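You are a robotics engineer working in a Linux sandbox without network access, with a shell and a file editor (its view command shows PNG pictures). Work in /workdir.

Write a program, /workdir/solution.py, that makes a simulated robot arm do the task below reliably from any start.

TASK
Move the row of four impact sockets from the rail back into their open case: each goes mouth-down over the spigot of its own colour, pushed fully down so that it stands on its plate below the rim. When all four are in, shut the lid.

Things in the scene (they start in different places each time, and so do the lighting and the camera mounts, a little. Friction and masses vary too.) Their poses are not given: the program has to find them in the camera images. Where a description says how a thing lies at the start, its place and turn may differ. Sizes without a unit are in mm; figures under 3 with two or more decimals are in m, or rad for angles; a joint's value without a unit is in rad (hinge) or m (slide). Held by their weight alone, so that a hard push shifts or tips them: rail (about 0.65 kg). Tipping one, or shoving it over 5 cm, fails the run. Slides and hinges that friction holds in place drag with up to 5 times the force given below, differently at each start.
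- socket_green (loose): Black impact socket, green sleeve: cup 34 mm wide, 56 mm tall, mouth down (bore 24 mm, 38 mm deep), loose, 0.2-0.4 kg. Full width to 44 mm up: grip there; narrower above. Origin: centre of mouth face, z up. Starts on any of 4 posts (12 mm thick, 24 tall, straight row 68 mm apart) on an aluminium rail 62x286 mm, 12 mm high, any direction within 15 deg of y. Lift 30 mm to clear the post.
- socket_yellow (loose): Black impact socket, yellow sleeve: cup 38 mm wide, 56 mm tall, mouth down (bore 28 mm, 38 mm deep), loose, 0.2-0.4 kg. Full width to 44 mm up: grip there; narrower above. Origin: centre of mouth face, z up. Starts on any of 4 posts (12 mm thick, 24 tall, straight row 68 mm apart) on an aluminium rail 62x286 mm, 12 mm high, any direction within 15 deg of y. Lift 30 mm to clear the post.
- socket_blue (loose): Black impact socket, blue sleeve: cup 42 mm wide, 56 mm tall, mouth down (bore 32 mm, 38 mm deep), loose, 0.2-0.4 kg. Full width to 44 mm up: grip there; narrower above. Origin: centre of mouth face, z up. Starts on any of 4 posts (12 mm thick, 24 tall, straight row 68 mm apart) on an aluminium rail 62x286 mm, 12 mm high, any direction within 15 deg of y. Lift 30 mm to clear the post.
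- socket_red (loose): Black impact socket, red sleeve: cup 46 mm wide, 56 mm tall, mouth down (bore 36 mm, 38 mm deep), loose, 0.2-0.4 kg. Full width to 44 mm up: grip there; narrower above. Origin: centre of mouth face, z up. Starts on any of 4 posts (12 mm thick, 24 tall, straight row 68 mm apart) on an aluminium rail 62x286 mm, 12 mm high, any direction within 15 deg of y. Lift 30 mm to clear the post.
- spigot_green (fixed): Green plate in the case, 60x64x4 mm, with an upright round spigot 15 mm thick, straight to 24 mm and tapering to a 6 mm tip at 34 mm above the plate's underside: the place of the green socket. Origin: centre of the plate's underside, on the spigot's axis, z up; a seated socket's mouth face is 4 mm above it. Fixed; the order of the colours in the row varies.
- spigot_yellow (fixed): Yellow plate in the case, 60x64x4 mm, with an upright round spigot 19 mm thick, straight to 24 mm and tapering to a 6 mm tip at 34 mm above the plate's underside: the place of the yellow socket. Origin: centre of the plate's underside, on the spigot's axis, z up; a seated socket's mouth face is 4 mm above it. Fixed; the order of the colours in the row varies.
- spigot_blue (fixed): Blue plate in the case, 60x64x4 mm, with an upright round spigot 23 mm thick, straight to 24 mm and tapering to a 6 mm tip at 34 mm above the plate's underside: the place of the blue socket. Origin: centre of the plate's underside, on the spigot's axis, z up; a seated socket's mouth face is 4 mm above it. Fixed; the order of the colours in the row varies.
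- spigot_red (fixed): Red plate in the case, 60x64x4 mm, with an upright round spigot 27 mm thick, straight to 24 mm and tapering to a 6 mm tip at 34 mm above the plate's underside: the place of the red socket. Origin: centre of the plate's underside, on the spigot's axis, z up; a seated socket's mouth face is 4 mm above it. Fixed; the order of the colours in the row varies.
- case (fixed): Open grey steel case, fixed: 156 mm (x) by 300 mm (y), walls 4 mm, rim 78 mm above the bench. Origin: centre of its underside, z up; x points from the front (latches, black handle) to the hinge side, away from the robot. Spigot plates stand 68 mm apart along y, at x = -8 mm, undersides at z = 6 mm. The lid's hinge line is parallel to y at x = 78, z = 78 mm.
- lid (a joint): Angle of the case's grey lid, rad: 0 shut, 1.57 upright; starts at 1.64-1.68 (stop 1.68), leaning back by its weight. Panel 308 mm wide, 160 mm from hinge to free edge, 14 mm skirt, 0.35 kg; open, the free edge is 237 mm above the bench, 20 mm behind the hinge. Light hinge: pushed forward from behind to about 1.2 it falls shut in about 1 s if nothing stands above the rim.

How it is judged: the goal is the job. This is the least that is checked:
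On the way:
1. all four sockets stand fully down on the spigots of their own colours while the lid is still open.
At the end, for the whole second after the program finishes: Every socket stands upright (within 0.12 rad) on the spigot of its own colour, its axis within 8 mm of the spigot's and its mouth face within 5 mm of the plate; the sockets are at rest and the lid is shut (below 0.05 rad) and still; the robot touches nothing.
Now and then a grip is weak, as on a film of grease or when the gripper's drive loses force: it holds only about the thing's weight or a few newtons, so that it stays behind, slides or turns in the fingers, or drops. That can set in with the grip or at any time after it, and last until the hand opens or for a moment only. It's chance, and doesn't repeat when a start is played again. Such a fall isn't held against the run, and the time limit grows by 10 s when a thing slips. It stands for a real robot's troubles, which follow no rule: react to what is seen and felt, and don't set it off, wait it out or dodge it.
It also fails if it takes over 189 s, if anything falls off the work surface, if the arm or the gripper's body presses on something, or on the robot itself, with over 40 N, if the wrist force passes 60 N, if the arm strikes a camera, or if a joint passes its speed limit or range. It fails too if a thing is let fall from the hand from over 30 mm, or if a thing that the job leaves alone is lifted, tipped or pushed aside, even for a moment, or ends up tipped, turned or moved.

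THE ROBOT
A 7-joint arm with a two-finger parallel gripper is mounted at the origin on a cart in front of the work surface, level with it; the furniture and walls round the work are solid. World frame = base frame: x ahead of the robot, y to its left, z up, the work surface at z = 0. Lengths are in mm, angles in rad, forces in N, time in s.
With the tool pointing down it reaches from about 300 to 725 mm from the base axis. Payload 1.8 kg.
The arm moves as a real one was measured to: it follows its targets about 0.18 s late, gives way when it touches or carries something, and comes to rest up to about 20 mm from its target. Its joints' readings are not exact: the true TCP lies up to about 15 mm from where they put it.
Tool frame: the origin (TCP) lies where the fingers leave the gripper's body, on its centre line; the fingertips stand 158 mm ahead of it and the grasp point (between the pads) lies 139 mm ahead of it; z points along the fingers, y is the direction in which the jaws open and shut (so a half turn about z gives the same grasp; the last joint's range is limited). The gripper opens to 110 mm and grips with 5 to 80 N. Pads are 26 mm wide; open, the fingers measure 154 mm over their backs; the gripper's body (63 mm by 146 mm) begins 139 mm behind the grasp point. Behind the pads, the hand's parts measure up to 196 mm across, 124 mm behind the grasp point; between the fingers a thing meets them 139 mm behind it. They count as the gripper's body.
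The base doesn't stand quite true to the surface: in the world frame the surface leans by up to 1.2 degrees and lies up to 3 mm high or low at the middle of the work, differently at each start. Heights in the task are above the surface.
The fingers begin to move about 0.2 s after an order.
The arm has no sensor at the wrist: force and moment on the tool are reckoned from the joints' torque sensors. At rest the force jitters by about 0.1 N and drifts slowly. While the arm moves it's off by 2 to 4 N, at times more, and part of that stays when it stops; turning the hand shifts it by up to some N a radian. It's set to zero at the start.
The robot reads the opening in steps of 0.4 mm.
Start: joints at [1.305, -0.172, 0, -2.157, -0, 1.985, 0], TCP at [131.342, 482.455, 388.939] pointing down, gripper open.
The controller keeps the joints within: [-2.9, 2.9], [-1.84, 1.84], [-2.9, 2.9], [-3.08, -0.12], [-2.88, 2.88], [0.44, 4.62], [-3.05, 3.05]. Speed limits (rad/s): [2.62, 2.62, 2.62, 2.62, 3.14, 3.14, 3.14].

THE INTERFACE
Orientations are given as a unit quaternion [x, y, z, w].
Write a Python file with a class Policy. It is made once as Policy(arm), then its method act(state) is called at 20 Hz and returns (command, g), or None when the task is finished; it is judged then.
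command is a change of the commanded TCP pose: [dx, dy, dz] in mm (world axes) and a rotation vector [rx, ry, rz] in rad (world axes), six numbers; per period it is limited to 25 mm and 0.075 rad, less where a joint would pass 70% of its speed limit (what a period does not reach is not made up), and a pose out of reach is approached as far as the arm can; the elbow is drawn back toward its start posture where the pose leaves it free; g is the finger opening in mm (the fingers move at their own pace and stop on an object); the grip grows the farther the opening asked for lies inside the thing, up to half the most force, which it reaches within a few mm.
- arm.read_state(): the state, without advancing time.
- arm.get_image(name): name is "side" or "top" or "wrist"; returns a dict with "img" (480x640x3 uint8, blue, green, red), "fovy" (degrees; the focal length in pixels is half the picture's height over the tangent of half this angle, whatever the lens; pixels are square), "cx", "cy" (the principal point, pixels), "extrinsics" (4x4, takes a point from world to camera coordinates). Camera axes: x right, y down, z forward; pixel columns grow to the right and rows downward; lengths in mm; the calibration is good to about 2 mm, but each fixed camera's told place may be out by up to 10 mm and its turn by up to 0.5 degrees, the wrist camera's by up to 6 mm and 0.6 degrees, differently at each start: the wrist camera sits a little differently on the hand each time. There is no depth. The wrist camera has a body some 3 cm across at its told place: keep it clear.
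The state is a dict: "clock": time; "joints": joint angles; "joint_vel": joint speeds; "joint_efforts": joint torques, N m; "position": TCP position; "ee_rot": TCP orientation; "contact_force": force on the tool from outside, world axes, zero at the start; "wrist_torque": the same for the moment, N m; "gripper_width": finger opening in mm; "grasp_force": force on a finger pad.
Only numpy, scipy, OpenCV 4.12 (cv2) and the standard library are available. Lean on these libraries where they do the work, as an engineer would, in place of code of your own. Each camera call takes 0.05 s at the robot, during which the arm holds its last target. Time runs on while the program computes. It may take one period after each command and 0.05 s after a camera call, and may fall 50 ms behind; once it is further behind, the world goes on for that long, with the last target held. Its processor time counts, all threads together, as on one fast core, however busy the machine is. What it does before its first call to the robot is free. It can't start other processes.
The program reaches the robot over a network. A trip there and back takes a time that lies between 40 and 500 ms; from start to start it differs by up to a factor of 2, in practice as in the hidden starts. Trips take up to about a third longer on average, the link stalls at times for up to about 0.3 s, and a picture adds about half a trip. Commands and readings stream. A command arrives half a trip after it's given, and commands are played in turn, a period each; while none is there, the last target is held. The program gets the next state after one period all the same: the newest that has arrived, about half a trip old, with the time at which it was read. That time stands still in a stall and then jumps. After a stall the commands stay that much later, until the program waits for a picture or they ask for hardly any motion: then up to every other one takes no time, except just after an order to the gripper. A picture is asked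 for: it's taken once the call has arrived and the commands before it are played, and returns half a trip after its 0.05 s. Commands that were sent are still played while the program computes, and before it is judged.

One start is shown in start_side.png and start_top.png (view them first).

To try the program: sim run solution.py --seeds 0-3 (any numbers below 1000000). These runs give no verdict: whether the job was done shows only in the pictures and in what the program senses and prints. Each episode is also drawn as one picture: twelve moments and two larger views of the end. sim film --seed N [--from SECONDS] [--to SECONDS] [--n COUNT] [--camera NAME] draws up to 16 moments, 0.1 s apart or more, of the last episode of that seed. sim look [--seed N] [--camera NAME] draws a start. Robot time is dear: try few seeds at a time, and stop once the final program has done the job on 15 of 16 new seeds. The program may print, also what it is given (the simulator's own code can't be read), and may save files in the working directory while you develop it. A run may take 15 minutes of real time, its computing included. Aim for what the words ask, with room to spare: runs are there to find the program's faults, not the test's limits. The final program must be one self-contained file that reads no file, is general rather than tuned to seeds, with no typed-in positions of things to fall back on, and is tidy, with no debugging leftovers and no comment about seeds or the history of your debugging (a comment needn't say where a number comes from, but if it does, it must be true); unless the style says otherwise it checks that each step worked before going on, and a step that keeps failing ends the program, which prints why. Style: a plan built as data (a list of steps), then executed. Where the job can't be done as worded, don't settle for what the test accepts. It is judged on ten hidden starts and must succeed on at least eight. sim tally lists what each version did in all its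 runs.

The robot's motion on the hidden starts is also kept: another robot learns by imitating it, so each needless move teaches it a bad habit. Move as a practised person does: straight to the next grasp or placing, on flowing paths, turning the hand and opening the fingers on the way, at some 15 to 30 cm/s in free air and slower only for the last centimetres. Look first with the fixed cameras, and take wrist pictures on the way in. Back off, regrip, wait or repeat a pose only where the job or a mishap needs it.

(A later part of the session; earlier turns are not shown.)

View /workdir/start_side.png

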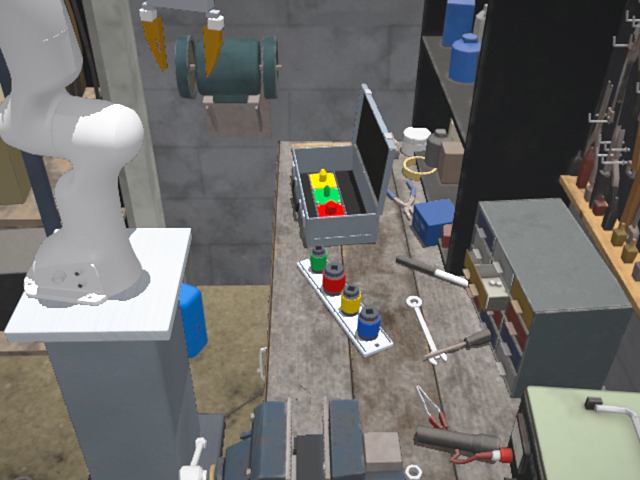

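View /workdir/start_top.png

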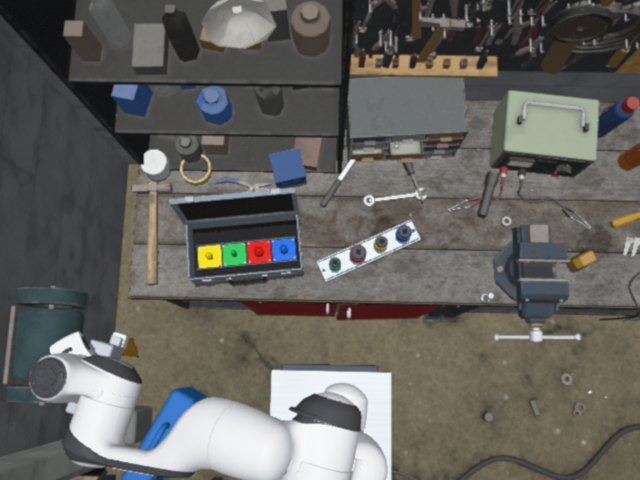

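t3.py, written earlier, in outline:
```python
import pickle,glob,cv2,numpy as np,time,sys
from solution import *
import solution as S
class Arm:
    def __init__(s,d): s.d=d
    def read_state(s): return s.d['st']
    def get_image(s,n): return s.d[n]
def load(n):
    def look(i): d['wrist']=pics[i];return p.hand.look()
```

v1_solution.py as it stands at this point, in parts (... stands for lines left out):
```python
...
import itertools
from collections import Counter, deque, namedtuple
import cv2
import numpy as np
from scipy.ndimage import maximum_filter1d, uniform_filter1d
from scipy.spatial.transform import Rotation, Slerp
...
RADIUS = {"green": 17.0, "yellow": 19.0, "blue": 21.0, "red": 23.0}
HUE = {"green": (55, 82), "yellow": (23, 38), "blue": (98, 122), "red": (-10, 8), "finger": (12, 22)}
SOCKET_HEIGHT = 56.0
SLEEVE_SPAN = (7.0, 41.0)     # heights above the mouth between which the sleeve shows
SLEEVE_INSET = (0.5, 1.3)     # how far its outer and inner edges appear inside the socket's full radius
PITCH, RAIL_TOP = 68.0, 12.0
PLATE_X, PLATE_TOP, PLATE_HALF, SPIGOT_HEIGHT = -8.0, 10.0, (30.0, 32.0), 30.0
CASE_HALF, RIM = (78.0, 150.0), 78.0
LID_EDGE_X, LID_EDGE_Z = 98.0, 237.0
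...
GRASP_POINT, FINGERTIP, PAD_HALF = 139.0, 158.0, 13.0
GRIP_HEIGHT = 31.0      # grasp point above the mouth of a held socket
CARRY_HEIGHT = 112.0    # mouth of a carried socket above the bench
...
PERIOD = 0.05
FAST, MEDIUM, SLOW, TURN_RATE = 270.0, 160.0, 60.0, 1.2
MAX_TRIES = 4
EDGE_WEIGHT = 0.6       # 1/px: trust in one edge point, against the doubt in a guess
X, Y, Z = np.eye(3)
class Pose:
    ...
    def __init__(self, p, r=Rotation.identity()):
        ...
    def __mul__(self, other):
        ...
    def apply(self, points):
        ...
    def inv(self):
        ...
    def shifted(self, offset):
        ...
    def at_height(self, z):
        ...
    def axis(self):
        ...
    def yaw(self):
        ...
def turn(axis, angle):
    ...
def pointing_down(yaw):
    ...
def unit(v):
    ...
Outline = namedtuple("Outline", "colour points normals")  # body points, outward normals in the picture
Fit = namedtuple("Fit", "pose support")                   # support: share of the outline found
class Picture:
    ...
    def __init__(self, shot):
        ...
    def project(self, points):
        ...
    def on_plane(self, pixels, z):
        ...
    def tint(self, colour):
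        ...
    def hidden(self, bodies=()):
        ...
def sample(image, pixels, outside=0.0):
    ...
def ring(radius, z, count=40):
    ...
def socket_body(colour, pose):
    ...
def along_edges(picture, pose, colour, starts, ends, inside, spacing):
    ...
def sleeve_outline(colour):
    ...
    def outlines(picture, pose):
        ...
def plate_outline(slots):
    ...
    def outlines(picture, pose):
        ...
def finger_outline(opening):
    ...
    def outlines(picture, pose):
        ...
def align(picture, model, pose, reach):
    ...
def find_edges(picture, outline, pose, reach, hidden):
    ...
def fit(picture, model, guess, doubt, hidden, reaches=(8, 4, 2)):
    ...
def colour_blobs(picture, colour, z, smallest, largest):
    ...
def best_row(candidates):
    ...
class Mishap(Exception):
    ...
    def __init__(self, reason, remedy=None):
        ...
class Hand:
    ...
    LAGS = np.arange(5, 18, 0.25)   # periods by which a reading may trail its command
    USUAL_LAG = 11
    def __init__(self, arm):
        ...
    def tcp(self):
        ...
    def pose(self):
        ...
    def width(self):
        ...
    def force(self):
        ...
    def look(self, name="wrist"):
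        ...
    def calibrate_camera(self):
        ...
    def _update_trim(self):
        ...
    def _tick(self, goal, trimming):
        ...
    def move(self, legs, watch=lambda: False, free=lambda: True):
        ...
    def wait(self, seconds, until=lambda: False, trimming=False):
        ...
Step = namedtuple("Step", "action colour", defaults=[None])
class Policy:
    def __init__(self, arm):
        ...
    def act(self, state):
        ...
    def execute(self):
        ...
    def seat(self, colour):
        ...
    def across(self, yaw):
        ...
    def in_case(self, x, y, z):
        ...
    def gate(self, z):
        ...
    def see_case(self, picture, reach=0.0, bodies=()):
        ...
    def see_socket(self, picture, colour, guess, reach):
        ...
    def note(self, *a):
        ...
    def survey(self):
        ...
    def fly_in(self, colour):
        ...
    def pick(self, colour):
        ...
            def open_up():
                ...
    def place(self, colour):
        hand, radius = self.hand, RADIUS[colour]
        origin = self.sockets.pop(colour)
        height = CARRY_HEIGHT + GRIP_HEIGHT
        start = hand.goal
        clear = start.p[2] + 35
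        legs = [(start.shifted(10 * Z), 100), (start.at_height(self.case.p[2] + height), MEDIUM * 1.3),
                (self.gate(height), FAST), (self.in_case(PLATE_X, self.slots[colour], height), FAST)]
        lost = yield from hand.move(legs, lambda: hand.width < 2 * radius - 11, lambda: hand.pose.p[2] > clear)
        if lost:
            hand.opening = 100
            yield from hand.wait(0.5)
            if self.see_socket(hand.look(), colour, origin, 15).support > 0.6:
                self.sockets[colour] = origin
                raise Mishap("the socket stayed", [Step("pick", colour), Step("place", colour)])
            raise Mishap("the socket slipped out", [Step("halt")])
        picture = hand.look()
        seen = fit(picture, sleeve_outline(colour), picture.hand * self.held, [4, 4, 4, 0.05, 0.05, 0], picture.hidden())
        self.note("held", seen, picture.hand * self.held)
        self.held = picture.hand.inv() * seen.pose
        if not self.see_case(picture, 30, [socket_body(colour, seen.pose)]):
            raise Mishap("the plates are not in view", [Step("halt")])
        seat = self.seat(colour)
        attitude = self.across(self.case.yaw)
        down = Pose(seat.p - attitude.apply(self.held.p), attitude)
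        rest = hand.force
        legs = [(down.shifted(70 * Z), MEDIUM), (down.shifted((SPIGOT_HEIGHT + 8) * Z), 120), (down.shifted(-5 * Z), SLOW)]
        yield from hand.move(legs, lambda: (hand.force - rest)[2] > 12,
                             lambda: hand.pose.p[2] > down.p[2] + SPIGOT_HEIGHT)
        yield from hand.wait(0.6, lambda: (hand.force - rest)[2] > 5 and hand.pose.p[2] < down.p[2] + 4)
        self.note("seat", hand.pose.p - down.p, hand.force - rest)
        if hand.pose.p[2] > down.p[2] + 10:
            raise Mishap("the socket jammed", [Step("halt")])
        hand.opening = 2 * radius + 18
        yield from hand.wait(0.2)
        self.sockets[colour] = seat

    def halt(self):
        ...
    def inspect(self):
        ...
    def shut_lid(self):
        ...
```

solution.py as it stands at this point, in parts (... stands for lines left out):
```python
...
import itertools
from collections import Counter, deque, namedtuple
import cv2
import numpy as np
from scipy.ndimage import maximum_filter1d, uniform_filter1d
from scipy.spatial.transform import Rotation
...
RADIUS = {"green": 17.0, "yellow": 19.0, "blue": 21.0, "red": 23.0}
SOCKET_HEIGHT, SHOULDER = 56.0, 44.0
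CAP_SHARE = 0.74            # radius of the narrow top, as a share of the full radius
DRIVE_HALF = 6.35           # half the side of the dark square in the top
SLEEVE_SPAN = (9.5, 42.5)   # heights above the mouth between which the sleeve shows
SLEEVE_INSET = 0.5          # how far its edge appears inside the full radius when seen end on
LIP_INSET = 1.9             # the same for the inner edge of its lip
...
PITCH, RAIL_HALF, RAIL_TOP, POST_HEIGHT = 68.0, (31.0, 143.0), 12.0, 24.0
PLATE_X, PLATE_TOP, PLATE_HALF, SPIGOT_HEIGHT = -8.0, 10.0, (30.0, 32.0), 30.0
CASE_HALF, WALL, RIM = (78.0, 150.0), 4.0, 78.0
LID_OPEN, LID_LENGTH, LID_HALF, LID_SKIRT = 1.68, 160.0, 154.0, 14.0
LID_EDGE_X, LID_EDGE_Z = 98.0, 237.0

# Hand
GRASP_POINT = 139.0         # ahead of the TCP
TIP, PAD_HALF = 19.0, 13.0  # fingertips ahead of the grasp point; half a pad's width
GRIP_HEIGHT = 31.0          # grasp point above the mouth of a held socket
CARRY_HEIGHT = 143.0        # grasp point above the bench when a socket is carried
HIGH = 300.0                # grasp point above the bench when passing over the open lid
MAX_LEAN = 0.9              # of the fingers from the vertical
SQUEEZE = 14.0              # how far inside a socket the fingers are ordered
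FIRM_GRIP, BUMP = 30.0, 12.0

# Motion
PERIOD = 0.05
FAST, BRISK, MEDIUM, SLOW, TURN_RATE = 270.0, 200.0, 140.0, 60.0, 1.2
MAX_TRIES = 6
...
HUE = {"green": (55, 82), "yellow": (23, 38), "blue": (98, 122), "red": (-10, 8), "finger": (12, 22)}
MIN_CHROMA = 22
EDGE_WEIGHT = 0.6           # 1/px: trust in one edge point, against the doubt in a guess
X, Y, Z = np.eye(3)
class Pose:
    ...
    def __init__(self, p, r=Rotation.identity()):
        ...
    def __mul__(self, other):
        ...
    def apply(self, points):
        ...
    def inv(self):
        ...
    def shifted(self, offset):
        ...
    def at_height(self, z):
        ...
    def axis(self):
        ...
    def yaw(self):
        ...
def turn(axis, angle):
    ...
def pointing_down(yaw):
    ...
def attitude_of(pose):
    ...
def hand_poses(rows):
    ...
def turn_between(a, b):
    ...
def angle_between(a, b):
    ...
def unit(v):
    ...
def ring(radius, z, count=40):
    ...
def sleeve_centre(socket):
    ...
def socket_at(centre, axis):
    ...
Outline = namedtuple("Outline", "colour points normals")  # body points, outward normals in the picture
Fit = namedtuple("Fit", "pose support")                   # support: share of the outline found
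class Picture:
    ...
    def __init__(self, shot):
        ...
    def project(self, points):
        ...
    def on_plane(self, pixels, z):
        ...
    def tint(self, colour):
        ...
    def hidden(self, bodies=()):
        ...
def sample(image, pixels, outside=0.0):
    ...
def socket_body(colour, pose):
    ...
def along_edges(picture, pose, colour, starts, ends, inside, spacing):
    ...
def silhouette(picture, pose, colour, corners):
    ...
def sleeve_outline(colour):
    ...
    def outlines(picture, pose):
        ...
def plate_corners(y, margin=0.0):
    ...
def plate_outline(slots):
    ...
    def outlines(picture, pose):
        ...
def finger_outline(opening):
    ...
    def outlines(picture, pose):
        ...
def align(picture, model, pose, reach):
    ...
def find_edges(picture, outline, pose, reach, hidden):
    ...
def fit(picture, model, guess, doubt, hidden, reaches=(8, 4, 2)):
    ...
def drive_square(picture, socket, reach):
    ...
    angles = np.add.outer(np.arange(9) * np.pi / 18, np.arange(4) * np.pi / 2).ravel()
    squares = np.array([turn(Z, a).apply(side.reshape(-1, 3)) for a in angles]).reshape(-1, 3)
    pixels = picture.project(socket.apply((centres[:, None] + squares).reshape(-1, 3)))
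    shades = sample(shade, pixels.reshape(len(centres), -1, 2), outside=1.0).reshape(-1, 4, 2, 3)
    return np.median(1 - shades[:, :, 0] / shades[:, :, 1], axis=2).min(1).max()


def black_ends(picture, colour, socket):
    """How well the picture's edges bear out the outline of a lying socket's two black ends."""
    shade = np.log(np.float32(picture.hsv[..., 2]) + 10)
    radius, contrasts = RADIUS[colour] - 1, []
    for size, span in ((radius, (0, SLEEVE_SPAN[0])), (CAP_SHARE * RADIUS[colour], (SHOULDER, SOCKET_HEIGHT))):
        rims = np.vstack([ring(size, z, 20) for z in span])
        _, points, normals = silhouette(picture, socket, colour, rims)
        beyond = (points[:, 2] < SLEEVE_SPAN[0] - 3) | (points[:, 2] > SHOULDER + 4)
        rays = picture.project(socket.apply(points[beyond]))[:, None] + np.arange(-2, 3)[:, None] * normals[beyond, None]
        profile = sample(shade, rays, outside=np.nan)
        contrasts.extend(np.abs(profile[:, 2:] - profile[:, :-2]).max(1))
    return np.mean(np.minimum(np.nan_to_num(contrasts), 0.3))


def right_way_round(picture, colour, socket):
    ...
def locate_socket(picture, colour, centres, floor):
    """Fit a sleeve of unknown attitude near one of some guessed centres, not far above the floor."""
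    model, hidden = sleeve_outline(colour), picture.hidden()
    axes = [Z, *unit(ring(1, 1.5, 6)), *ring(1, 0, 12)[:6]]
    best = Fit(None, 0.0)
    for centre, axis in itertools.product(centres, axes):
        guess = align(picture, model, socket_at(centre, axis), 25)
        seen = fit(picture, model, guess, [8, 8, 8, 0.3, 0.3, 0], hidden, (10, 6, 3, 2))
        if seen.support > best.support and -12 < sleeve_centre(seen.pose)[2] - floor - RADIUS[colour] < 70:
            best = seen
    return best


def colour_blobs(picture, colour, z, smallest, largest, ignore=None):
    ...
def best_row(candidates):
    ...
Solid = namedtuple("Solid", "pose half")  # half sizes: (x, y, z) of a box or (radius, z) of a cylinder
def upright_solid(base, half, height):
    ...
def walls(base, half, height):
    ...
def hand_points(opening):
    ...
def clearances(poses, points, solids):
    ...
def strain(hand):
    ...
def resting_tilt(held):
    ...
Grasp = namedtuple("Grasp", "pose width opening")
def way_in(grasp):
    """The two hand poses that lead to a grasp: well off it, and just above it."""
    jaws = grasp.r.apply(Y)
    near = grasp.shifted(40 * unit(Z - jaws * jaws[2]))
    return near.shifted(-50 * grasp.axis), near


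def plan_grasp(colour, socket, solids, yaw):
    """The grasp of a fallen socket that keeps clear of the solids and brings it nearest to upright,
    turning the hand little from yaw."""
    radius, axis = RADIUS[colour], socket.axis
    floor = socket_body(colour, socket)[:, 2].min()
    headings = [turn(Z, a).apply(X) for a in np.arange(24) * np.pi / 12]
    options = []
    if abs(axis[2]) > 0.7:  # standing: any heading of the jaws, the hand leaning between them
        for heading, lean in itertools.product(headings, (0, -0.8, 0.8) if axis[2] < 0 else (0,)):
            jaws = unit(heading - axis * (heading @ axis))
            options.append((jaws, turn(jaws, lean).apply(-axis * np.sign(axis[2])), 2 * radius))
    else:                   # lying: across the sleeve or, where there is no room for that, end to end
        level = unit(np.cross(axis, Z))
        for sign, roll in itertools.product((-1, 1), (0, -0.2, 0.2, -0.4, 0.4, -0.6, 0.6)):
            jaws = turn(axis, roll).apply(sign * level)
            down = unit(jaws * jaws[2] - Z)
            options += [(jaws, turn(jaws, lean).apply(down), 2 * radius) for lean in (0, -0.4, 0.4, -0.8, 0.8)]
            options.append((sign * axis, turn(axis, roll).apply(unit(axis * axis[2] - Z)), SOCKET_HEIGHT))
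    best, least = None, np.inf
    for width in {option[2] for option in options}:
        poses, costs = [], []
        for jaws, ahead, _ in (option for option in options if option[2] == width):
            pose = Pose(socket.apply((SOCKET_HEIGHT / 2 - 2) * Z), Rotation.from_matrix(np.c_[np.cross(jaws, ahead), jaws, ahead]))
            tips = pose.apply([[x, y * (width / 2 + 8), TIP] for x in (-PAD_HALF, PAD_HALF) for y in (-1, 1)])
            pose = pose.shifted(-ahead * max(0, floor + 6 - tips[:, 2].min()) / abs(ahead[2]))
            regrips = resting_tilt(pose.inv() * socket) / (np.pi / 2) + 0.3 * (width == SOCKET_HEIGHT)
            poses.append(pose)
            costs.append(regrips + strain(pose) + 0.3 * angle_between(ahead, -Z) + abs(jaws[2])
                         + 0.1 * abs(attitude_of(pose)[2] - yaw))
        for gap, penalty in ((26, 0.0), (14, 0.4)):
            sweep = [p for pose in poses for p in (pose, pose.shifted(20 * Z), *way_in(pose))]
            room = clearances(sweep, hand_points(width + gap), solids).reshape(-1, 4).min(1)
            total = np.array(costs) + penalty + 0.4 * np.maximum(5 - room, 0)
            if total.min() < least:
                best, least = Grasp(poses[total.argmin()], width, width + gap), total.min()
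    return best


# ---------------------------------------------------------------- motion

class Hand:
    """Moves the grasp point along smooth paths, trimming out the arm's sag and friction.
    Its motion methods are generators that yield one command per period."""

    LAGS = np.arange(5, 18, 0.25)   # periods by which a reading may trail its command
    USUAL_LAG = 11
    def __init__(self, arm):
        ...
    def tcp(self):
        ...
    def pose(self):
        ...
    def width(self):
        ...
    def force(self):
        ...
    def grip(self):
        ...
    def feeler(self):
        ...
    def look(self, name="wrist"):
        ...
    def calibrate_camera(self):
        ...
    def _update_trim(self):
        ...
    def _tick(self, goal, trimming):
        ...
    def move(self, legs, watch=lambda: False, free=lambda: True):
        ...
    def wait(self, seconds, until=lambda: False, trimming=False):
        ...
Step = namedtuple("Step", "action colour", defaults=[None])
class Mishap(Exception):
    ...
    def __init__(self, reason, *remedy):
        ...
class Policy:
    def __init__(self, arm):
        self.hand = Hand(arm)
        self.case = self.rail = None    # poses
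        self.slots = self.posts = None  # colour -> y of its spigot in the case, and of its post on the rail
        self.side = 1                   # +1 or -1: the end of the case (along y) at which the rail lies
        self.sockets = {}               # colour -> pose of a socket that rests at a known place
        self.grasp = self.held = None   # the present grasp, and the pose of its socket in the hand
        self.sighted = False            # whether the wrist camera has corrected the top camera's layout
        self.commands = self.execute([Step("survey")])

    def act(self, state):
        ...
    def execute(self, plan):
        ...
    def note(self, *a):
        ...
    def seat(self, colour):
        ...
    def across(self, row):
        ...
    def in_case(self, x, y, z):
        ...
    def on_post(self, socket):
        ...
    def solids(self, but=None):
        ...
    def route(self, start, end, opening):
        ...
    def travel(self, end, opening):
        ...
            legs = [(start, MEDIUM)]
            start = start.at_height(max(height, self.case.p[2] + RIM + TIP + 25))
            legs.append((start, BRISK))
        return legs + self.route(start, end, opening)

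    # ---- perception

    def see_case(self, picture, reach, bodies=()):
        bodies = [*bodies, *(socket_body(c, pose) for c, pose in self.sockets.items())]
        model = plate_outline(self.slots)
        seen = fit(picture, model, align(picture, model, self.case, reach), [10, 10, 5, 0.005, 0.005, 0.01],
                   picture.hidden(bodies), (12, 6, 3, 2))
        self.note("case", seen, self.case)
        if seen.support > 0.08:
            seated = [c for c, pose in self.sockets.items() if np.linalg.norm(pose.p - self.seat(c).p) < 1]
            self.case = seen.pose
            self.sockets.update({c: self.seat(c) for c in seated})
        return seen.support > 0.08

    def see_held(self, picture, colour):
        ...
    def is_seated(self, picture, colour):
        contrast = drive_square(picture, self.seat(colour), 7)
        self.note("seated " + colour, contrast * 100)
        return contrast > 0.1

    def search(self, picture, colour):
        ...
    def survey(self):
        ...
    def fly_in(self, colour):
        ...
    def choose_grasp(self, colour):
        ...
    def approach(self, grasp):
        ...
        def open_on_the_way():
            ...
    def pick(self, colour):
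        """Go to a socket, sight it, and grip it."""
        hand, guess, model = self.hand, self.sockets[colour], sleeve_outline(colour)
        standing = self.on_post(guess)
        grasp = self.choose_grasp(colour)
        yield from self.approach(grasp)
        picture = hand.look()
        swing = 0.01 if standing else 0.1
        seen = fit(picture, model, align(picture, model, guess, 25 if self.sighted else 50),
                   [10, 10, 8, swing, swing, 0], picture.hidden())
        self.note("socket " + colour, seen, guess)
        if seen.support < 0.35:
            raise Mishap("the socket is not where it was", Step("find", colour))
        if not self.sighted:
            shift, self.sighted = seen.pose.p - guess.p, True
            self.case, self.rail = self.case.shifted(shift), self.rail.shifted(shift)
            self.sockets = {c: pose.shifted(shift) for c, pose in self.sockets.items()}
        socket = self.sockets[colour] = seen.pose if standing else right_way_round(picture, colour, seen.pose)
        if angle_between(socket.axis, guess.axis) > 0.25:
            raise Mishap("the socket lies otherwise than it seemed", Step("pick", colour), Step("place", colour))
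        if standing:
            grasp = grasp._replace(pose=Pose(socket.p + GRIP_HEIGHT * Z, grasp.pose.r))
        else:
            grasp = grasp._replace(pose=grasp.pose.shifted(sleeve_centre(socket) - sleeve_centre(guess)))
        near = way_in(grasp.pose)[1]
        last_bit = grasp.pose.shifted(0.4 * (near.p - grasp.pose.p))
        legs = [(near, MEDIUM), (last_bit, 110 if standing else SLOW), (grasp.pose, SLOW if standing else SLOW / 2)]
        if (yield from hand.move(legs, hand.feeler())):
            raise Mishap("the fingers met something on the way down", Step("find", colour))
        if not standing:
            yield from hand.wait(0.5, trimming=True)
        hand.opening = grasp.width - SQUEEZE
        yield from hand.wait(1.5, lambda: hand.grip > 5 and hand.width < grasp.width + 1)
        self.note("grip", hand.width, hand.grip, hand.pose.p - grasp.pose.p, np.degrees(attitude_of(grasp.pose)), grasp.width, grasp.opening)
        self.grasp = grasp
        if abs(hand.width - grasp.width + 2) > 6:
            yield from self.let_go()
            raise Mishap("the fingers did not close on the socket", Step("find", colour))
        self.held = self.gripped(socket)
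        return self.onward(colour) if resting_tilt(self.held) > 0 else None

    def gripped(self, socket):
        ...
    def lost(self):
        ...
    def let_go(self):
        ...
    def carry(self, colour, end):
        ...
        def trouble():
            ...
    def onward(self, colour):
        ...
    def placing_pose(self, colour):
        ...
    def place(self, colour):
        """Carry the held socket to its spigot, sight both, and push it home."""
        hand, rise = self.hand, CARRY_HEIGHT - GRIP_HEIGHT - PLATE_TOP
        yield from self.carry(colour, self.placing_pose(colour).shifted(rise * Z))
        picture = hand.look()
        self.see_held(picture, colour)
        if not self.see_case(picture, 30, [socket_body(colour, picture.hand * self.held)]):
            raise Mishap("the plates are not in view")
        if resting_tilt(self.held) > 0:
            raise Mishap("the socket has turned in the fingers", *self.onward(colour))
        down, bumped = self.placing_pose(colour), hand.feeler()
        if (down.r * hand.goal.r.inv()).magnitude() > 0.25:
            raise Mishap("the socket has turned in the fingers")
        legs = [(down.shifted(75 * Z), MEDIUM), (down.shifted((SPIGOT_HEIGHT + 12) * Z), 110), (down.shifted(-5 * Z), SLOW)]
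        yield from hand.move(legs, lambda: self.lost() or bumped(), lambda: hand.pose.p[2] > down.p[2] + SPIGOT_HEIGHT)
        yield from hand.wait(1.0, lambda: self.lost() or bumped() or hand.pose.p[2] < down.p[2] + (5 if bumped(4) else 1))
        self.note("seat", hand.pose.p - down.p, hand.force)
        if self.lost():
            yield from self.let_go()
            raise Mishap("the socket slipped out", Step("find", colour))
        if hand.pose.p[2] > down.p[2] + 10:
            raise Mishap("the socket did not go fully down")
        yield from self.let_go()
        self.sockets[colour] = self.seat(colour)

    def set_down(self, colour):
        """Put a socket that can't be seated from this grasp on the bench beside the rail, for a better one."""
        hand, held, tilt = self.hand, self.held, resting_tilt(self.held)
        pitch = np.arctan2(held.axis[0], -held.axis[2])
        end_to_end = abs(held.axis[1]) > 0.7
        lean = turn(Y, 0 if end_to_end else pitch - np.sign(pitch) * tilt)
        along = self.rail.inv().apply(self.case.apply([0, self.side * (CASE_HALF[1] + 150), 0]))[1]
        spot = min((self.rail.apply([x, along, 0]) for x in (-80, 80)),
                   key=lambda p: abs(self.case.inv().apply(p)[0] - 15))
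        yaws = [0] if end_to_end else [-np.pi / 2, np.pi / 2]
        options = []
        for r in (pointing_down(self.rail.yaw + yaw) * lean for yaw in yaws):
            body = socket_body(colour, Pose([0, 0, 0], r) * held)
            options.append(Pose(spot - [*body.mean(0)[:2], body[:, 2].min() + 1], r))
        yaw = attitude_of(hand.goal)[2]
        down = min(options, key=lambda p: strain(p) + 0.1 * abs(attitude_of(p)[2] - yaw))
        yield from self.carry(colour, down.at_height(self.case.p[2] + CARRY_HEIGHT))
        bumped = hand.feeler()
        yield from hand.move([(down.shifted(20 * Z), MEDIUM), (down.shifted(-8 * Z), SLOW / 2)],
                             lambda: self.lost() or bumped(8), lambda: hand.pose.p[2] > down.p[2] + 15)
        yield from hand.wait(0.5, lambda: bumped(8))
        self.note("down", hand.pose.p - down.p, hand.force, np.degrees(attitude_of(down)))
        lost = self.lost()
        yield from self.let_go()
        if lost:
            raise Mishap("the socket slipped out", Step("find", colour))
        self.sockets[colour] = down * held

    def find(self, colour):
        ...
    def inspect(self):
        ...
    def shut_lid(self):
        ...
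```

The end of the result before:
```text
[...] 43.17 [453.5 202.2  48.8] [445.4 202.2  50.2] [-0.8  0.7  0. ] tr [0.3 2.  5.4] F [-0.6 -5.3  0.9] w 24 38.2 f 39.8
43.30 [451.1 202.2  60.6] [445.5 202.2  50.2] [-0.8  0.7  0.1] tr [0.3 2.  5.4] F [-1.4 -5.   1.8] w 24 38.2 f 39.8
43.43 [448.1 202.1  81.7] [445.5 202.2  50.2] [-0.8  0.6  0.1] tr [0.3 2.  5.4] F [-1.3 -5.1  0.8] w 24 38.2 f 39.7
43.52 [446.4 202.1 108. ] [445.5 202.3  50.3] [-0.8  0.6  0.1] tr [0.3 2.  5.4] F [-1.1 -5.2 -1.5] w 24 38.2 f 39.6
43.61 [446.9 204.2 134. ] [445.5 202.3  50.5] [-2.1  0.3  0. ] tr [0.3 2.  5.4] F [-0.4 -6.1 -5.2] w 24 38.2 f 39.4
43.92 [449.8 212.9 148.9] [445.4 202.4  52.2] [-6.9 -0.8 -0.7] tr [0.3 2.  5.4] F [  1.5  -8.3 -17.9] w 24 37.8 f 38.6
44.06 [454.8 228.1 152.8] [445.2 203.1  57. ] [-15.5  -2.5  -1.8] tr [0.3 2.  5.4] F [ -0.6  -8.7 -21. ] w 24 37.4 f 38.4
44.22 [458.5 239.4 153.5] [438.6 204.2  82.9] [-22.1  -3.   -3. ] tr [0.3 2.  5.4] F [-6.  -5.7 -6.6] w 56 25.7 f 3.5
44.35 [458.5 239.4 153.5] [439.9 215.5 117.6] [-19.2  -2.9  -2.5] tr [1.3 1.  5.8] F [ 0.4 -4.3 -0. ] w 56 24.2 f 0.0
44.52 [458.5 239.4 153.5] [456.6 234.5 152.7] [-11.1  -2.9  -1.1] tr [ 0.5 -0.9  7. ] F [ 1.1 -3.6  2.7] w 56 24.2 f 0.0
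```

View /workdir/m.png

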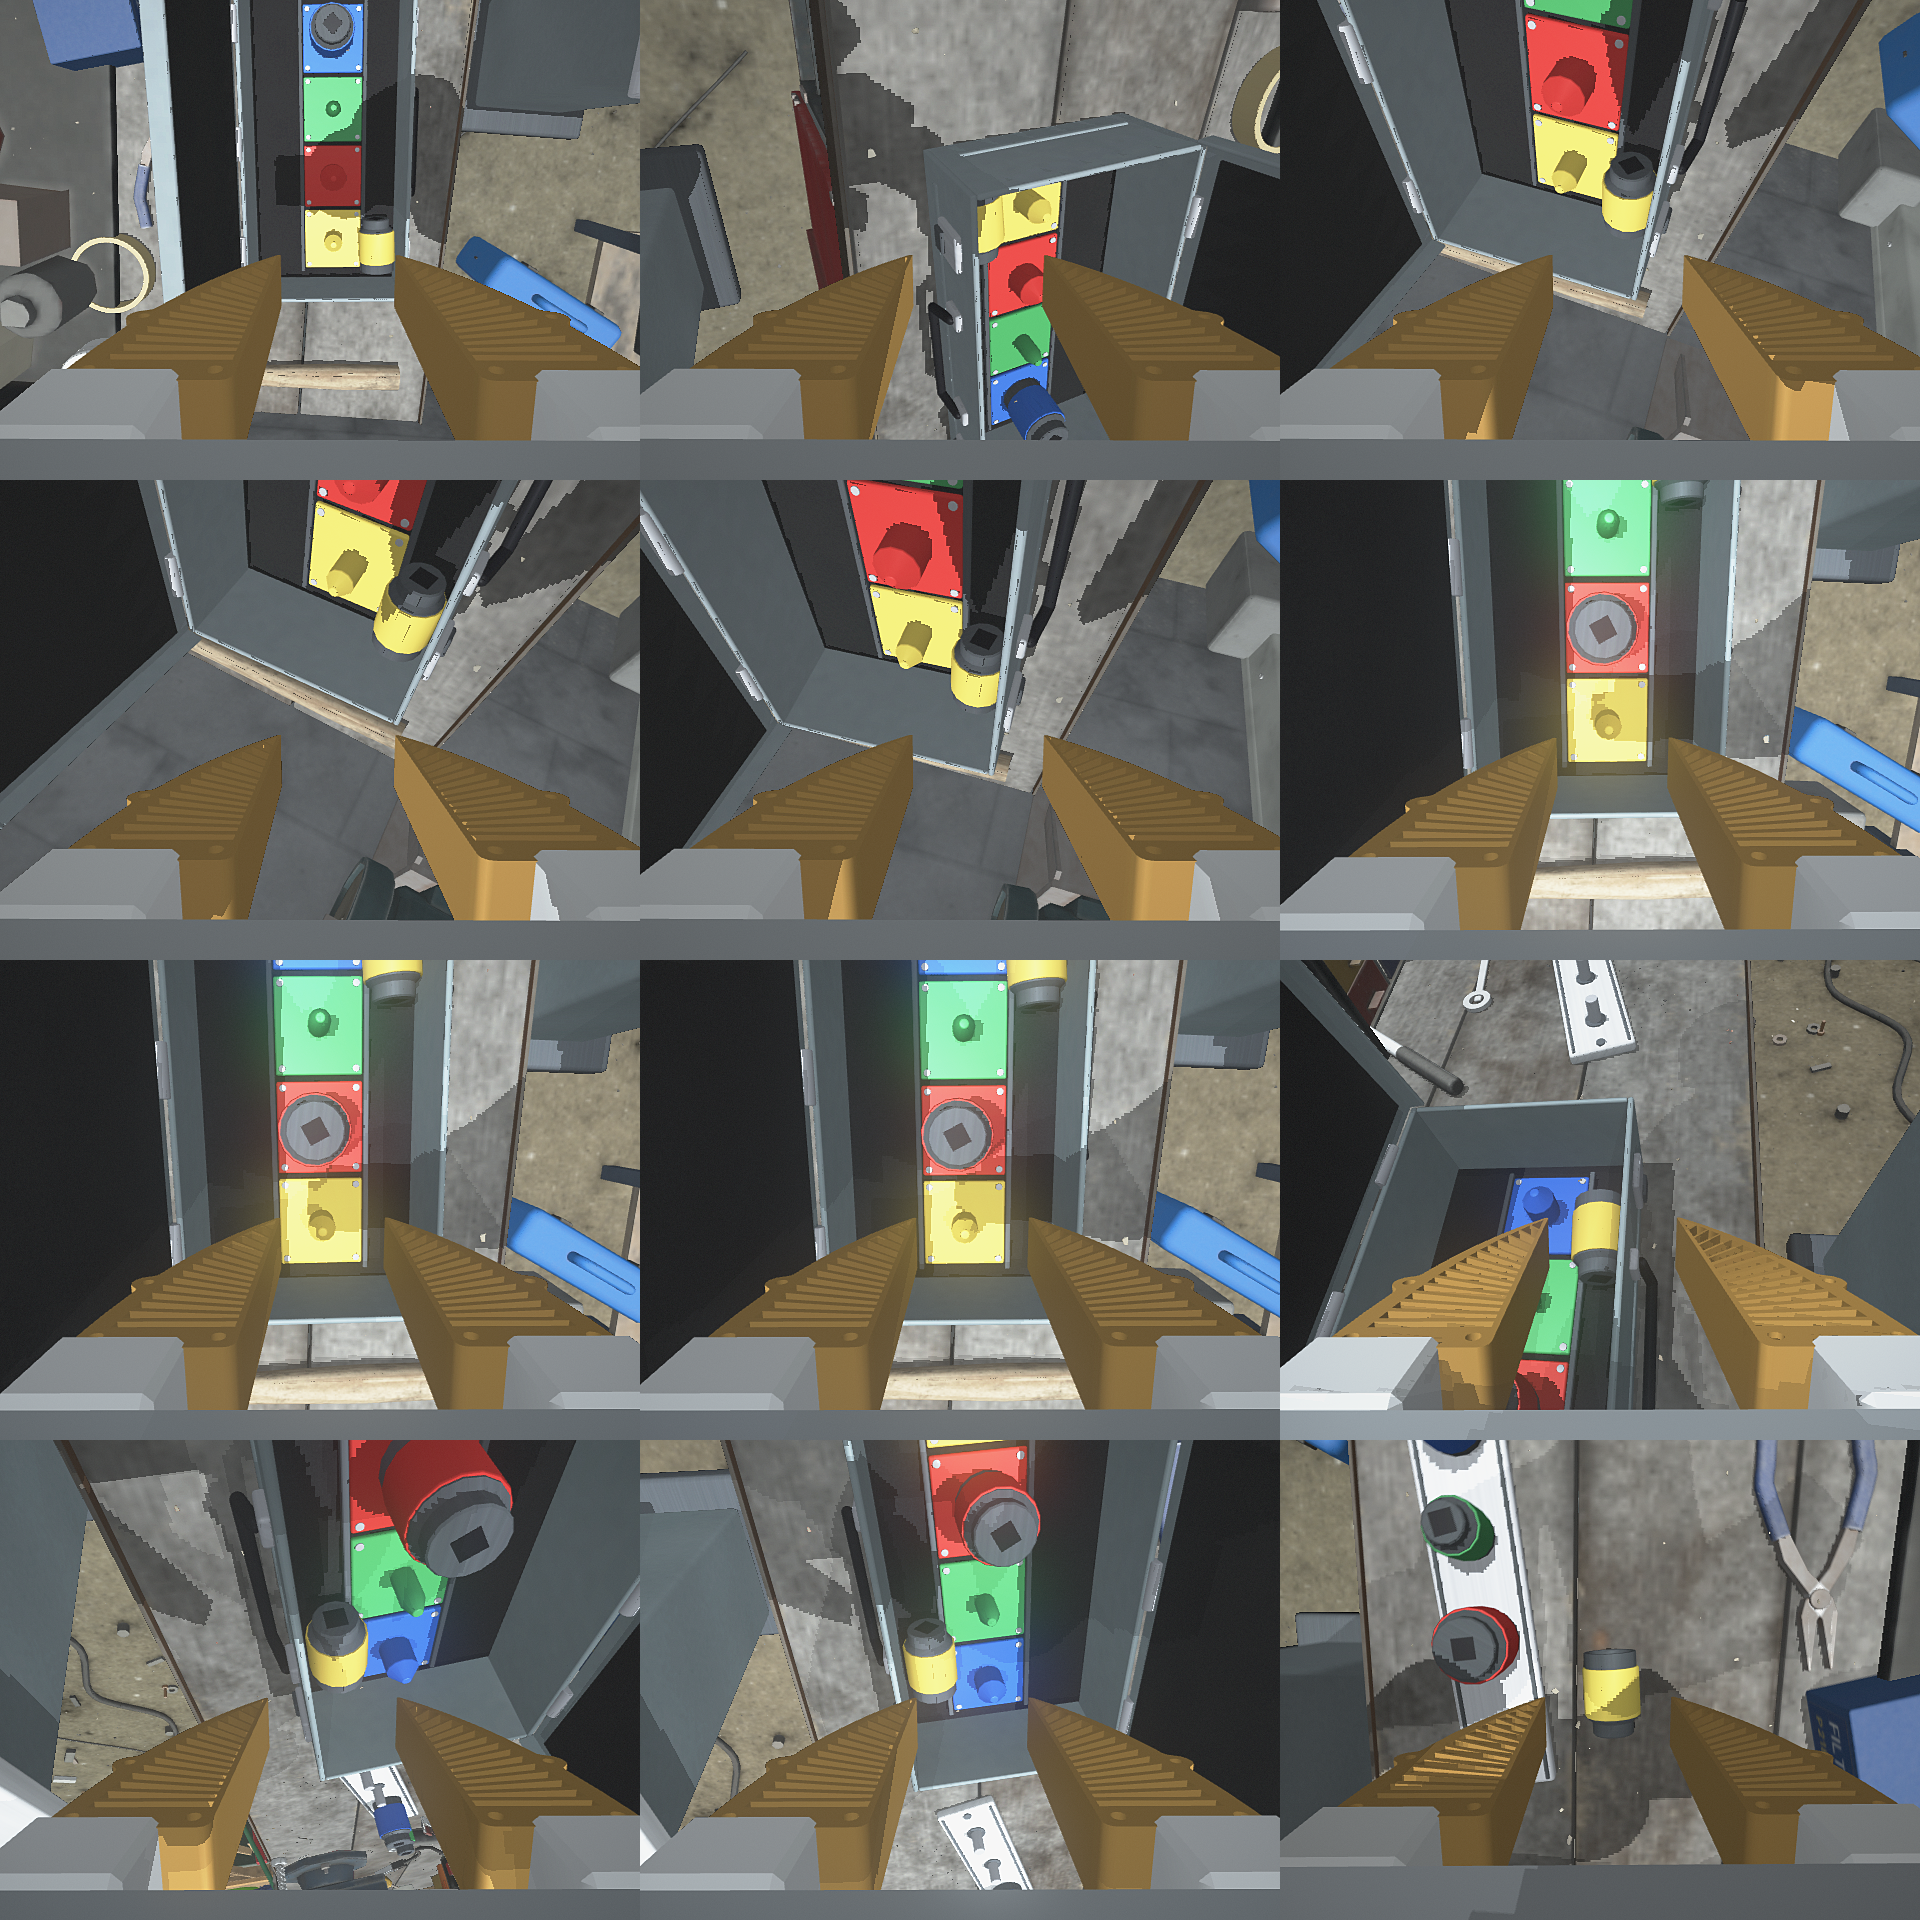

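```bash
cd /workdir; cat > t6.py <<'E'
from t3 import *
import os
for f in sorted(glob.glob('d/r_*.pkl'),key=os.path.getmtime):
    p,look,pics=load(f[-8:-4]);c0=p.case
    c=min(p.posts,key=lambda c:p.side*p.posts[c]);m=sleeve_outline(c)
    pic=look(2);g=p.sockets[c];s=fit(pic,m,align(pic,m,g,50),[10,10,8,.01,.01,0],pic.hidden())
    top=Picture(pics[0]);m=sleeve_outline(c)
    T={k:fit(top,sleeve_outline(k),p.sockets[k],[6,6,0,0,0,0],top.tint('red')*0,(3,2,2)) for k in RADIUS}
    p.case=c0.shifted(s.pose.p-g.p);p.sockets={};ok=False
    for i in range(3,len(pics)):
        if pics[i]['name']=='wrist' and p.see_case(look(i),35): ok=True;break
    print(f[-8:-4],p.side,'sock',(s.pose.p-g.p).round(0),'sup %.2f'%s.support,'case',(p.case.p-c0.p).round(0),'diff',(p.case.p-c0.p-s.pose.p+g.p).round(0),'diff fit',(p.case.p-c0.p-s.pose.p+T[c].pose.p).round(0),[round(t.support,1) for t in T.values()].__len__(),i)
E
python3 t6.py
```

```text
1113 -1.0 sock [-1. -4.  6.] sup 1.00 case [ 5. -6.  7.] diff [ 6. -2.  1.] diff fit [5. 0. 1.] 4 3
7986 1.0 sock [ 15. -24.   4.] sup 0.88 case [ 12. -27.   1.] diff [-3. -3. -3.] diff fit [-4. -5. -3.] 4 3
9374 -1.0 sock [13. -8.  6.] sup 0.97 case [18. -8.  3.] diff [ 5. -1. -3.] diff fit [ 4.  2. -3.] 4 3
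5220 1.0 sock [ 8. -8.  5.] sup 0.96 case [  9. -11.  -2.] diff [ 1. -2. -7.] diff fit [ 1. -4. -7.] 4 3
2008 -1.0 sock [ -5. -14.   1.] sup 0.99 case [  0. -10.   4.] diff [5. 4. 3.] diff fit [7. 3. 3.] 4 3
3268 1.0 sock [7. 4. 3.] sup 0.99 case [ 2. -2. -4.] diff [-5. -5. -7.] diff fit [-5. -6. -7.] 4 5
6541 1.0 sock [-2. -9.  7.] sup 1.00 case [ -1. -11.   3.] diff [ 1. -3. -4.] diff fit [-2. -4. -4.] 4 3
0397 -1.0 sock [ 4. -1.  5.] sup 0.95 case [10. -1.  6.] diff [ 6. -0.  1.] diff fit [9. 1. 1.] 4 3
8111 1.0 sock [ -6. -11.   6.] sup 1.00 case [ -6. -14.   2.] diff [ 0. -2. -4.] diff fit [-1. -2. -4.] 4 3
4406 -1.0 sock [16. -9.  2.] sup 1.00 case [24. -5. -2.] diff [ 8.  3. -4.] diff fit [ 7.  3. -4.] 4 3
9270 -1.0 sock [  2. -17.   5.] sup 0.99 case [ 11. -13.   4.] diff [ 8.  3. -1.] diff fit [ 6.  2. -1.] 4 3
8704 1.0 sock [  9. -18.   3.] sup 0.94 case [  4. -21.   0.] diff [-5. -3. -3.] diff fit [-6. -4. -3.] 4 3
0495 1.0 sock [ -2. -14.   3.] sup 0.97 case [  2. -17.   6.] diff [ 4. -3.  3.] diff fit [-1. -3.  3.] 4 3
5284 -1.0 sock [  4. -16.   0.] sup 0.88 case [ 14. -10.   3.] diff [10.  6.  3.] diff fit [7. 4. 3.] 4 3
9490 1.0 sock [11.  1.  5.] sup 0.62 case [10.  3. 10.] diff [-1.  2.  6.] diff fit [-2.  1.  6.] 4 3
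1053 1.0 sock [  5. -23.   1.] sup 0.81 case [ -3. -22.  -1.] diff [-8.  1. -1.] diff fit [-2.  1. -1.] 4 3
1060 -1.0 sock [ -7. -17.   5.] sup 0.95 case [ -2. -18.   0.] diff [ 5. -2. -4.] diff fit [ 5.  0. -4.] 4 3
9547 1.0 sock [  2. -16.   5.] sup 0.95 case [  3. -21.   3.] diff [ 1. -5. -1.] diff fit [-1. -5. -1.] 4 3
9947 1.0 sock [ 1. 10.  3.] sup 0.95 case [6. 3. 6.] diff [ 4. -7.  3.] diff fit [-3. -4.  3.] 4 3
9902 -1.0 sock [ 15. -16.   3.] sup 1.00 case [ 17. -15.   1.] diff [ 2.  1. -2.] diff fit [ 4.  0. -2.] 4 3
5232 -1.0 sock [17. -5.  2.] sup 0.71 case [22. -1.  0.] diff [ 6.  4. -1.] diff fit [ 9.  5. -1.] 4 3
1719 1.0 sock [ -6. -13.   2.] sup 0.79 case [ -7. -13.   2.] diff [-0.  0. -0.] diff fit [ 1. -1. -0.] 4 3
8568 -1.0 sock [ 12. -10.   7.] sup 1.00 case [ 19. -11.  -0.] diff [ 7. -2. -8.] diff fit [ 6.  1. -8.] 4 3
3897 1.0 sock [23.  6.  3.] sup 0.86 case [19.  1.  5.] diff [-4. -5.  2.] diff fit [-3. -4.  2.] 4 3
3118 -1.0 sock [ 3. -1.  5.] sup 0.96 case [ 7. -1.  8.] diff [4. 0. 3.] diff fit [6. 1. 3.] 4 3
3409 -1.0 sock [ -4. -12.   5.] sup 0.90 case [ 12. -14.   1.] diff [16. -2. -4.] diff fit [10. -0. -4.] 4 3
```

```bash
cd /workdir; python3 - <<'E'
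s=open('solution.py').read()
def rep(a,b):
    global s
    assert s.count(a)==1,(a,s.count(a)); s=s.replace(a,b)
def between(a,b,new):
    global s
    i=s.index(a);j=s.index(b,i);s=s[:i]+new+s[j:]
between("def plan_grasp(","# ---------------------------------------------------------------- motion",'''def crowding(poses, opening, solids):
    """For each grasp pose, a cost for how near the hand comes to the solids on its way in, and for
    any solid that would end up between the fingers."""
    sweep = [p for pose in poses for p in (pose, pose.shifted(20 * Z), *way_in(pose))]
    room = clearances(sweep, hand_points(opening), solids).reshape(-1, 4).min(1)
    between = [[0, y, TIP - up] for y in np.arange(-opening / 2, opening / 2, 3) for up in (10, 30, 55)]
    return 0.4 * np.maximum(6 - room, 0) + 1.5 * (room < 0) + 10 * (clearances(poses, between, solids) < 0)


def grasp_pose(colour, socket, jaws, ahead, width):
    """Hand pose about a socket's middle with these tool axes, drawn back to keep the tips off the floor."""
    pose = Pose(sleeve_centre(socket), Rotation.from_matrix(np.c_[np.cross(jaws, ahead), jaws, ahead]))
    tips = pose.apply([[x, y * (width / 2 + 8), TIP] for x in (-PAD_HALF, PAD_HALF) for y in (-1, 1)])
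    depth = socket_body(colour, socket)[:, 2].min() + 5 - tips[:, 2].min()
    return pose.shifted(ahead * max(depth, 0) / ahead[2])


def grasp_options(colour, socket):
    """Ways to grasp a fallen socket: (jaw direction, finger direction, width)."""
    diameter, axis = 2 * RADIUS[colour], socket.axis
    if abs(axis[2]) > 0.7:  # standing: any heading of the jaws, leaning if it is to be turned over
        for heading, lean in itertools.product(ring(1, 0, 24), (0, -0.4, 0.4, -LEAN, LEAN) if axis[2] < 0 else (0,)):
            jaws = unit(heading - axis * (heading @ axis))
            yield jaws, turn(jaws, lean).apply(-axis * np.sign(axis[2])), diameter
        return
    for sign, roll in itertools.product((-1, 1), (0, -0.2, 0.2, -0.4, 0.4, -0.6, 0.6)):  # lying: across, or end to end
        jaws = turn(axis, roll).apply(sign * unit(np.cross(axis, Z)))
        for lean in (0, -0.4, 0.4, -LEAN, LEAN):
            yield jaws, turn(jaws, lean).apply(unit(jaws * jaws[2] - Z)), diameter
        yield sign * axis, turn(axis, roll).apply(unit(axis * axis[2] - Z)), SOCKET_HEIGHT


def plan_grasp(colour, socket, solids, yaw):
    """The grasp of a fallen socket that keeps clear of the solids and leaves the fewest regrips,
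    turning the hand little from yaw."""
    options, ranked = list(grasp_options(colour, socket)), []
    for width in {option[2] for option in options}:
        poses = [grasp_pose(colour, socket, *option) for option in options if option[2] == width]
        costs = np.array([resting_tilt(p.inv() * socket) / (np.pi / 2) + 0.3 * (width == SOCKET_HEIGHT) + strain(p)
                          + 0.3 * angle_between(p.axis, -Z) + abs(p.r.apply(Y)[2]) + 0.1 * abs(attitude_of(p)[2] - yaw)
                          for p in poses])
        for gap, penalty in ((26, 0.0), (14, 0.4)):
            total = costs + penalty + crowding(poses, width + gap, solids)
            ranked.append((total.min(), Grasp(poses[total.argmin()], width, width + gap)))
    return min(ranked, key=lambda entry: entry[0])[1]


''')
rep("MAX_LEAN = 0.9              # of the fingers from the vertical","LEAN, MAX_LEAN = 0.8, 0.95  # of the fingers from the vertical: to turn a socket over, and at most")
rep('''def black_ends(''','''def is_black(picture, colour, points):
    """Whether the picture is free of a colour at most of these world points."""
    return np.mean(sample(picture.tint(colour), picture.project(points)) > 2 * MIN_CHROMA) < 0.3


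def black_ends(''')
rep('''        if seen.support > best.support and -12 < sleeve_centre(seen.pose)[2] - floor - RADIUS[colour] < 70:
            best = seen
''','''        centre = sleeve_centre(seen.pose)
        facing = seen.pose.axis @ unit(picture.camera.p - centre)
        ends = [end for end in (-1, 1) if end * facing > -0.4]
        if (seen.support > best.support and -12 < centre[2] - floor - RADIUS[colour] < 50
                and all(is_black(picture, colour, seen.pose.apply(ring(3, SOCKET_HEIGHT / 2 + 25 * end, 4))) for end in ends)):
            best = seen
''')
rep('''        contrast = drive_square(picture, self.seat(colour), 7)
        self.note("seated " + colour, contrast * 100)
        return contrast > 0.1
''','''        seat = self.seat(colour)
        self.note("seated " + colour, drive_square(picture, seat, 7) * 100)
        return is_black(picture, colour, seat.apply(ring(6, SOCKET_HEIGHT, 12))) and drive_square(picture, seat, 7) > 0.1
''')
rep('''        self.sighted = False            # whether the wrist camera has corrected the top camera's layout
''','''        self.sighted = set()            # which of "rail" and "case" the wrist camera has measured
''')
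rep("            self.case = seen.pose\n","            self.case = seen.pose\n            self.sighted.add(\"case\")\n")
between("        if seen.support < 0.35:","        near = way_in(grasp.pose)[1]",'''        if standing:
            if seen.support < 0.4:
                raise Mishap("the socket is not where it was", Step("find", colour))
            if not self.sighted:
                self.shift_layout(seen.pose.p - guess.p)
            self.sockets[colour] = seen.pose
            grasp = self.choose_grasp(colour)
        elif seen.support > 0.5:
            self.sockets[colour] = right_way_round(picture, colour, seen.pose)
            if angle_between(self.sockets[colour].axis, guess.axis) > 0.25:
                raise Mishap("the socket lies otherwise than it seemed", Step("pick", colour), Step("place", colour))
            grasp = grasp._replace(pose=grasp.pose.shifted(sleeve_centre(seen.pose) - sleeve_centre(guess)))
''')
rep("self.held = self.gripped(socket)","self.held = self.gripped(self.sockets[colour])")
rep("            grasp = self.choose_grasp(colour)\n        elif","            grasp = grasp._replace(pose=Pose(seen.pose.p + GRIP_HEIGHT * Z, grasp.pose.r))\n        elif")
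rep("    def see_case(",'''    def shift_layout(self, shift):
        """Move the top camera's layout by the error that the first wrist picture shows."""
        self.case, self.rail = self.case.shifted(shift), self.rail.shifted(shift)
        self.sockets = {c: pose.shifted(shift) for c, pose in self.sockets.items()}
        self.sighted.add("rail")

    def see_case(''')
rep('''        yield from self.carry(colour, self.placing_pose(colour).shifted(rise * Z))
''','''        off_lid = 0 if "case" in self.sighted else 6
        yield from self.carry(colour, self.placing_pose(colour).shifted(self.case.r.apply([-off_lid, 0, rise])))
''')
between("    def set_down(","        yield from self.carry(colour, down.at_height",'''    def resting_pose(self, colour):
        """The hand pose that sets the held socket on the bench beside the rail, with room for the next grasp."""
        held, tilt, solids = self.held, resting_tilt(self.held), self.solids(but=colour)
        pitch = np.arctan2(held.axis[0], -held.axis[2])
        lean = turn(Y, 0 if abs(held.axis[1]) > 0.7 else pitch - np.sign(pitch) * tilt)
        along = self.rail.inv().apply(self.case.apply([0, self.side * (CASE_HALF[1] + 170), 0]))[1]
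        spot = min((self.rail.apply([x, along, 0]) for x in (-75, 75)), key=lambda p: abs(self.case.inv().apply(p)[0] - 20))
        downs, regrips = [], []
        for yaw in np.arange(-5, 6) * np.pi / 6:
            attitude = pointing_down(self.rail.yaw + yaw) * lean
            body = socket_body(colour, Pose([0, 0, 0], attitude) * held)
            downs.append(Pose(spot - [*body.mean(0)[:2], body[:, 2].min() + 1], attitude))
            socket = downs[-1] * held
            jaws = attitude.apply(Y) if tilt > 2 else unit(np.cross(socket.axis, Z))
            options = [grasp_pose(colour, socket, sign * jaws, turn(jaws, -LEAN).apply(-Z), 0) for sign in (-1, 1)]
            regrips.append(min(options, key=strain))
        yaw = attitude_of(self.hand.goal)[2]
        costs = sum(crowding(poses, self.grasp.width + 26, solids) + [strain(p) for p in poses] for poses in (downs, regrips))
        return downs[np.argmin(costs + [0.1 * abs(attitude_of(p)[2] - yaw) for p in downs])]

    def set_down(self, colour):
        """Put down a socket that can't be seated from this grasp, to take a better one."""
        hand, down = self.hand, self.resting_pose(colour)
''')
rep("self.sockets[colour] = down * held","self.sockets[colour] = down * self.held")
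rep('''            picture = hand.look()
            if self.is_seated(''','''            picture = hand.look()
            self.see_case(picture, 25)
            if self.is_seated(''')
open('solution.py','w').write(s)
E
cat > t7.py <<'E'
from t3 import *
p,look,pics=load('3897')
s=socket_at(np.array([500,200,19.]),Y);j=unit(np.cross(s.axis,Z));g=grasp_pose('yellow',s,j,turn(j,-LEAN).apply(-Z),0);print(g.axis,resting_tilt(g.inv()*s))
E
python3 t7.py;python3 t3.py | grep -v "^   *search"
```

```text
[ 0.   -0.72 -0.7 ] 0
9270 -4 yellow 0.11 s (array([ -52.76, -183.67,   19.61]), array([-0.92, -0.39, -0.  ]), 'sq -0.02', 'ends 0.244 0.101')
      grasp 0.10 s [39.37 -9.58 15.97] 38.0 64.0 tilt 1.5707963267948966 room [9.54]
9270 -3 yellow 0.10 s (array([ -50.98, -184.8 ,   21.28]), array([-0.93, -0.38,  0.01]), 'sq -0.01', 'ends 0.270 0.096')
      grasp 0.10 s [ 39.16 -10.4   14.78] 38.0 64.0 tilt 1.5707963267948966 room [10.47]
4406 -4 yellow 0.12 s None
4406 -3 yellow 0.09 s None
8111 -4 red 0.11 s (array([-61.12, 209.63,  21.98]), array([-0.26,  0.96, -0.02]), 'sq -0.00', 'ends 0.191 0.048')
      grasp 0.09 s [-44.23 -12.01 105.2 ] 46.0 72.0 tilt 0 room [32.31]
8111 -3 red 0.10 s (array([-60.27, 207.42,  22.6 ]), array([-0.26,  0.97, -0.02]), 'sq -0.01', 'ends 0.212 0.055')
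      grasp 0.09 s [-44.31 -11.73 104.82] 46.0 72.0 tilt 0 room [30.]
8704 -4 red 0.41 s (array([-29.15, 274.14,  29.31]), array([ 0.02, -0.02, -1.  ]), 'sq 0.02', 'ends 0.213 0.211')
      grasp 0.16 s [-45.12  11.17  74.52] 46.0 72.0 tilt 1.5707963267948966 room [15.9]
8704 -3 red 0.37 s (array([-28.59, 272.28,  30.73]), array([ 0.03, -0.01, -1.  ]), 'sq 0.01', 'ends 0.288 0.283')
      grasp 0.15 s [-44.74  10.52  74.23] 46.0 72.0 tilt 1.5707963267948966 room [17.34]
1053 -4 yellow 0.10 s (array([101.91, 189.36,  19.28]), array([-0.58, -0.81, -0.  ]), 'sq 0.31', 'ends 0.219 0.126')
      grasp 0.10 s [ 0.    0.   54.38] 38.0 64.0 tilt 1.5707963267948966 room [7.21]
1053 -3 yellow 0.20 s (array([102.86, 186.78,  19.71]), array([-0.59, -0.81,  0.01]), 'sq 0.31', 'ends 0.237 0.136')
      grasp 0.10 s [ 0.    0.   54.01] 38.0 64.0 tilt 1.5707963267948966 room [4.73]
9947 -4 blue 0.11 s (array([-50.58,  25.86,  23.19]), array([-0.02,  1.  , -0.04]), 'sq 0.02', 'ends 0.281 0.063')
      grasp 0.10 s [-2.4  22.88  0.73] 56.0 82.0 tilt 1.5707963267948966 room [0.55]
9947 -3 blue 0.10 s (array([-51.48,  22.88,  23.53]), array([-0.02,  1.  , -0.05]), 'sq 0.00', 'ends 0.275 0.082')
      grasp 0.10 s [-3.34 22.86  0.65] 56.0 82.0 tilt 1.5707963267948966 room [1.32]
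1060 -4 blue 0.07 s None
1060 -3 blue 0.09 s None
0495 3 red 0.11 s None
0495 -2 red 0.11 s (array([49.51, 21.17, 35.02]), array([-0.  , -0.04, -1.  ]), 'sq 0.01', 'ends 0.260 0.300')
      grasp 0.14 s [ -2.04 -22.78   0.44] 46.0 72.0 tilt 3.141592653589793 room [1.73]
5284 5 blue 0.11 s None
5284 -2 blue 0.29 s (array([-50.84,  -9.11,  23.09]), array([-0.12, -0.99, -0.06]), 'sq 0.01', 'ends 0.266 0.091')
      grasp 0.10 s [ 6.05 22.36 -6.34] 56.0 82.0 tilt 1.5707963267948966 room [1.26]
9490 5 red 0.47 s (array([-37.25,  17.91,  29.09]), array([-0.01,  0.19,  0.98]), 'sq 0.22', 'ends 0.119 0.135')
      grasp 0.03 s [-10.81  -0.34  75.28] 46.0 72.0 tilt 0 room [-1.7]
9490 -2 red 0.22 s (array([-47.85,  97.07,  34.19]), array([-0.26,  0.26, -0.93]), 'sq 0.02', 'ends 0.242 0.210')
      grasp 0.14 s [ -0.92  -0.87 -44.98] 46.0 72.0 tilt 3.141592653589793 room [-1.71]
9902 5 red 0.24 s None
9902 -2 red 0.23 s (array([-51.98, -81.55,  21.21]), array([0.05, 1.  , 0.03]), 'sq -0.01', 'ends 0.284 0.084')
      grasp 0.10 s [ 2.62 22.81 -2.79] 56.0 82.0 tilt 1.5707963267948966 room [0.33]
9547 3 red 0.23 s None
9547 -2 red 0.13 s (array([48.45, 57.07, 27.93]), array([0.11, 0.99, 0.  ]), 'sq -0.02', 'ends 0.274 0.092')
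      grasp 0.11 s [ -2.55 -22.78  -6.49] 56.0 82.0 tilt 1.5707963267948966 room [7.75]
```

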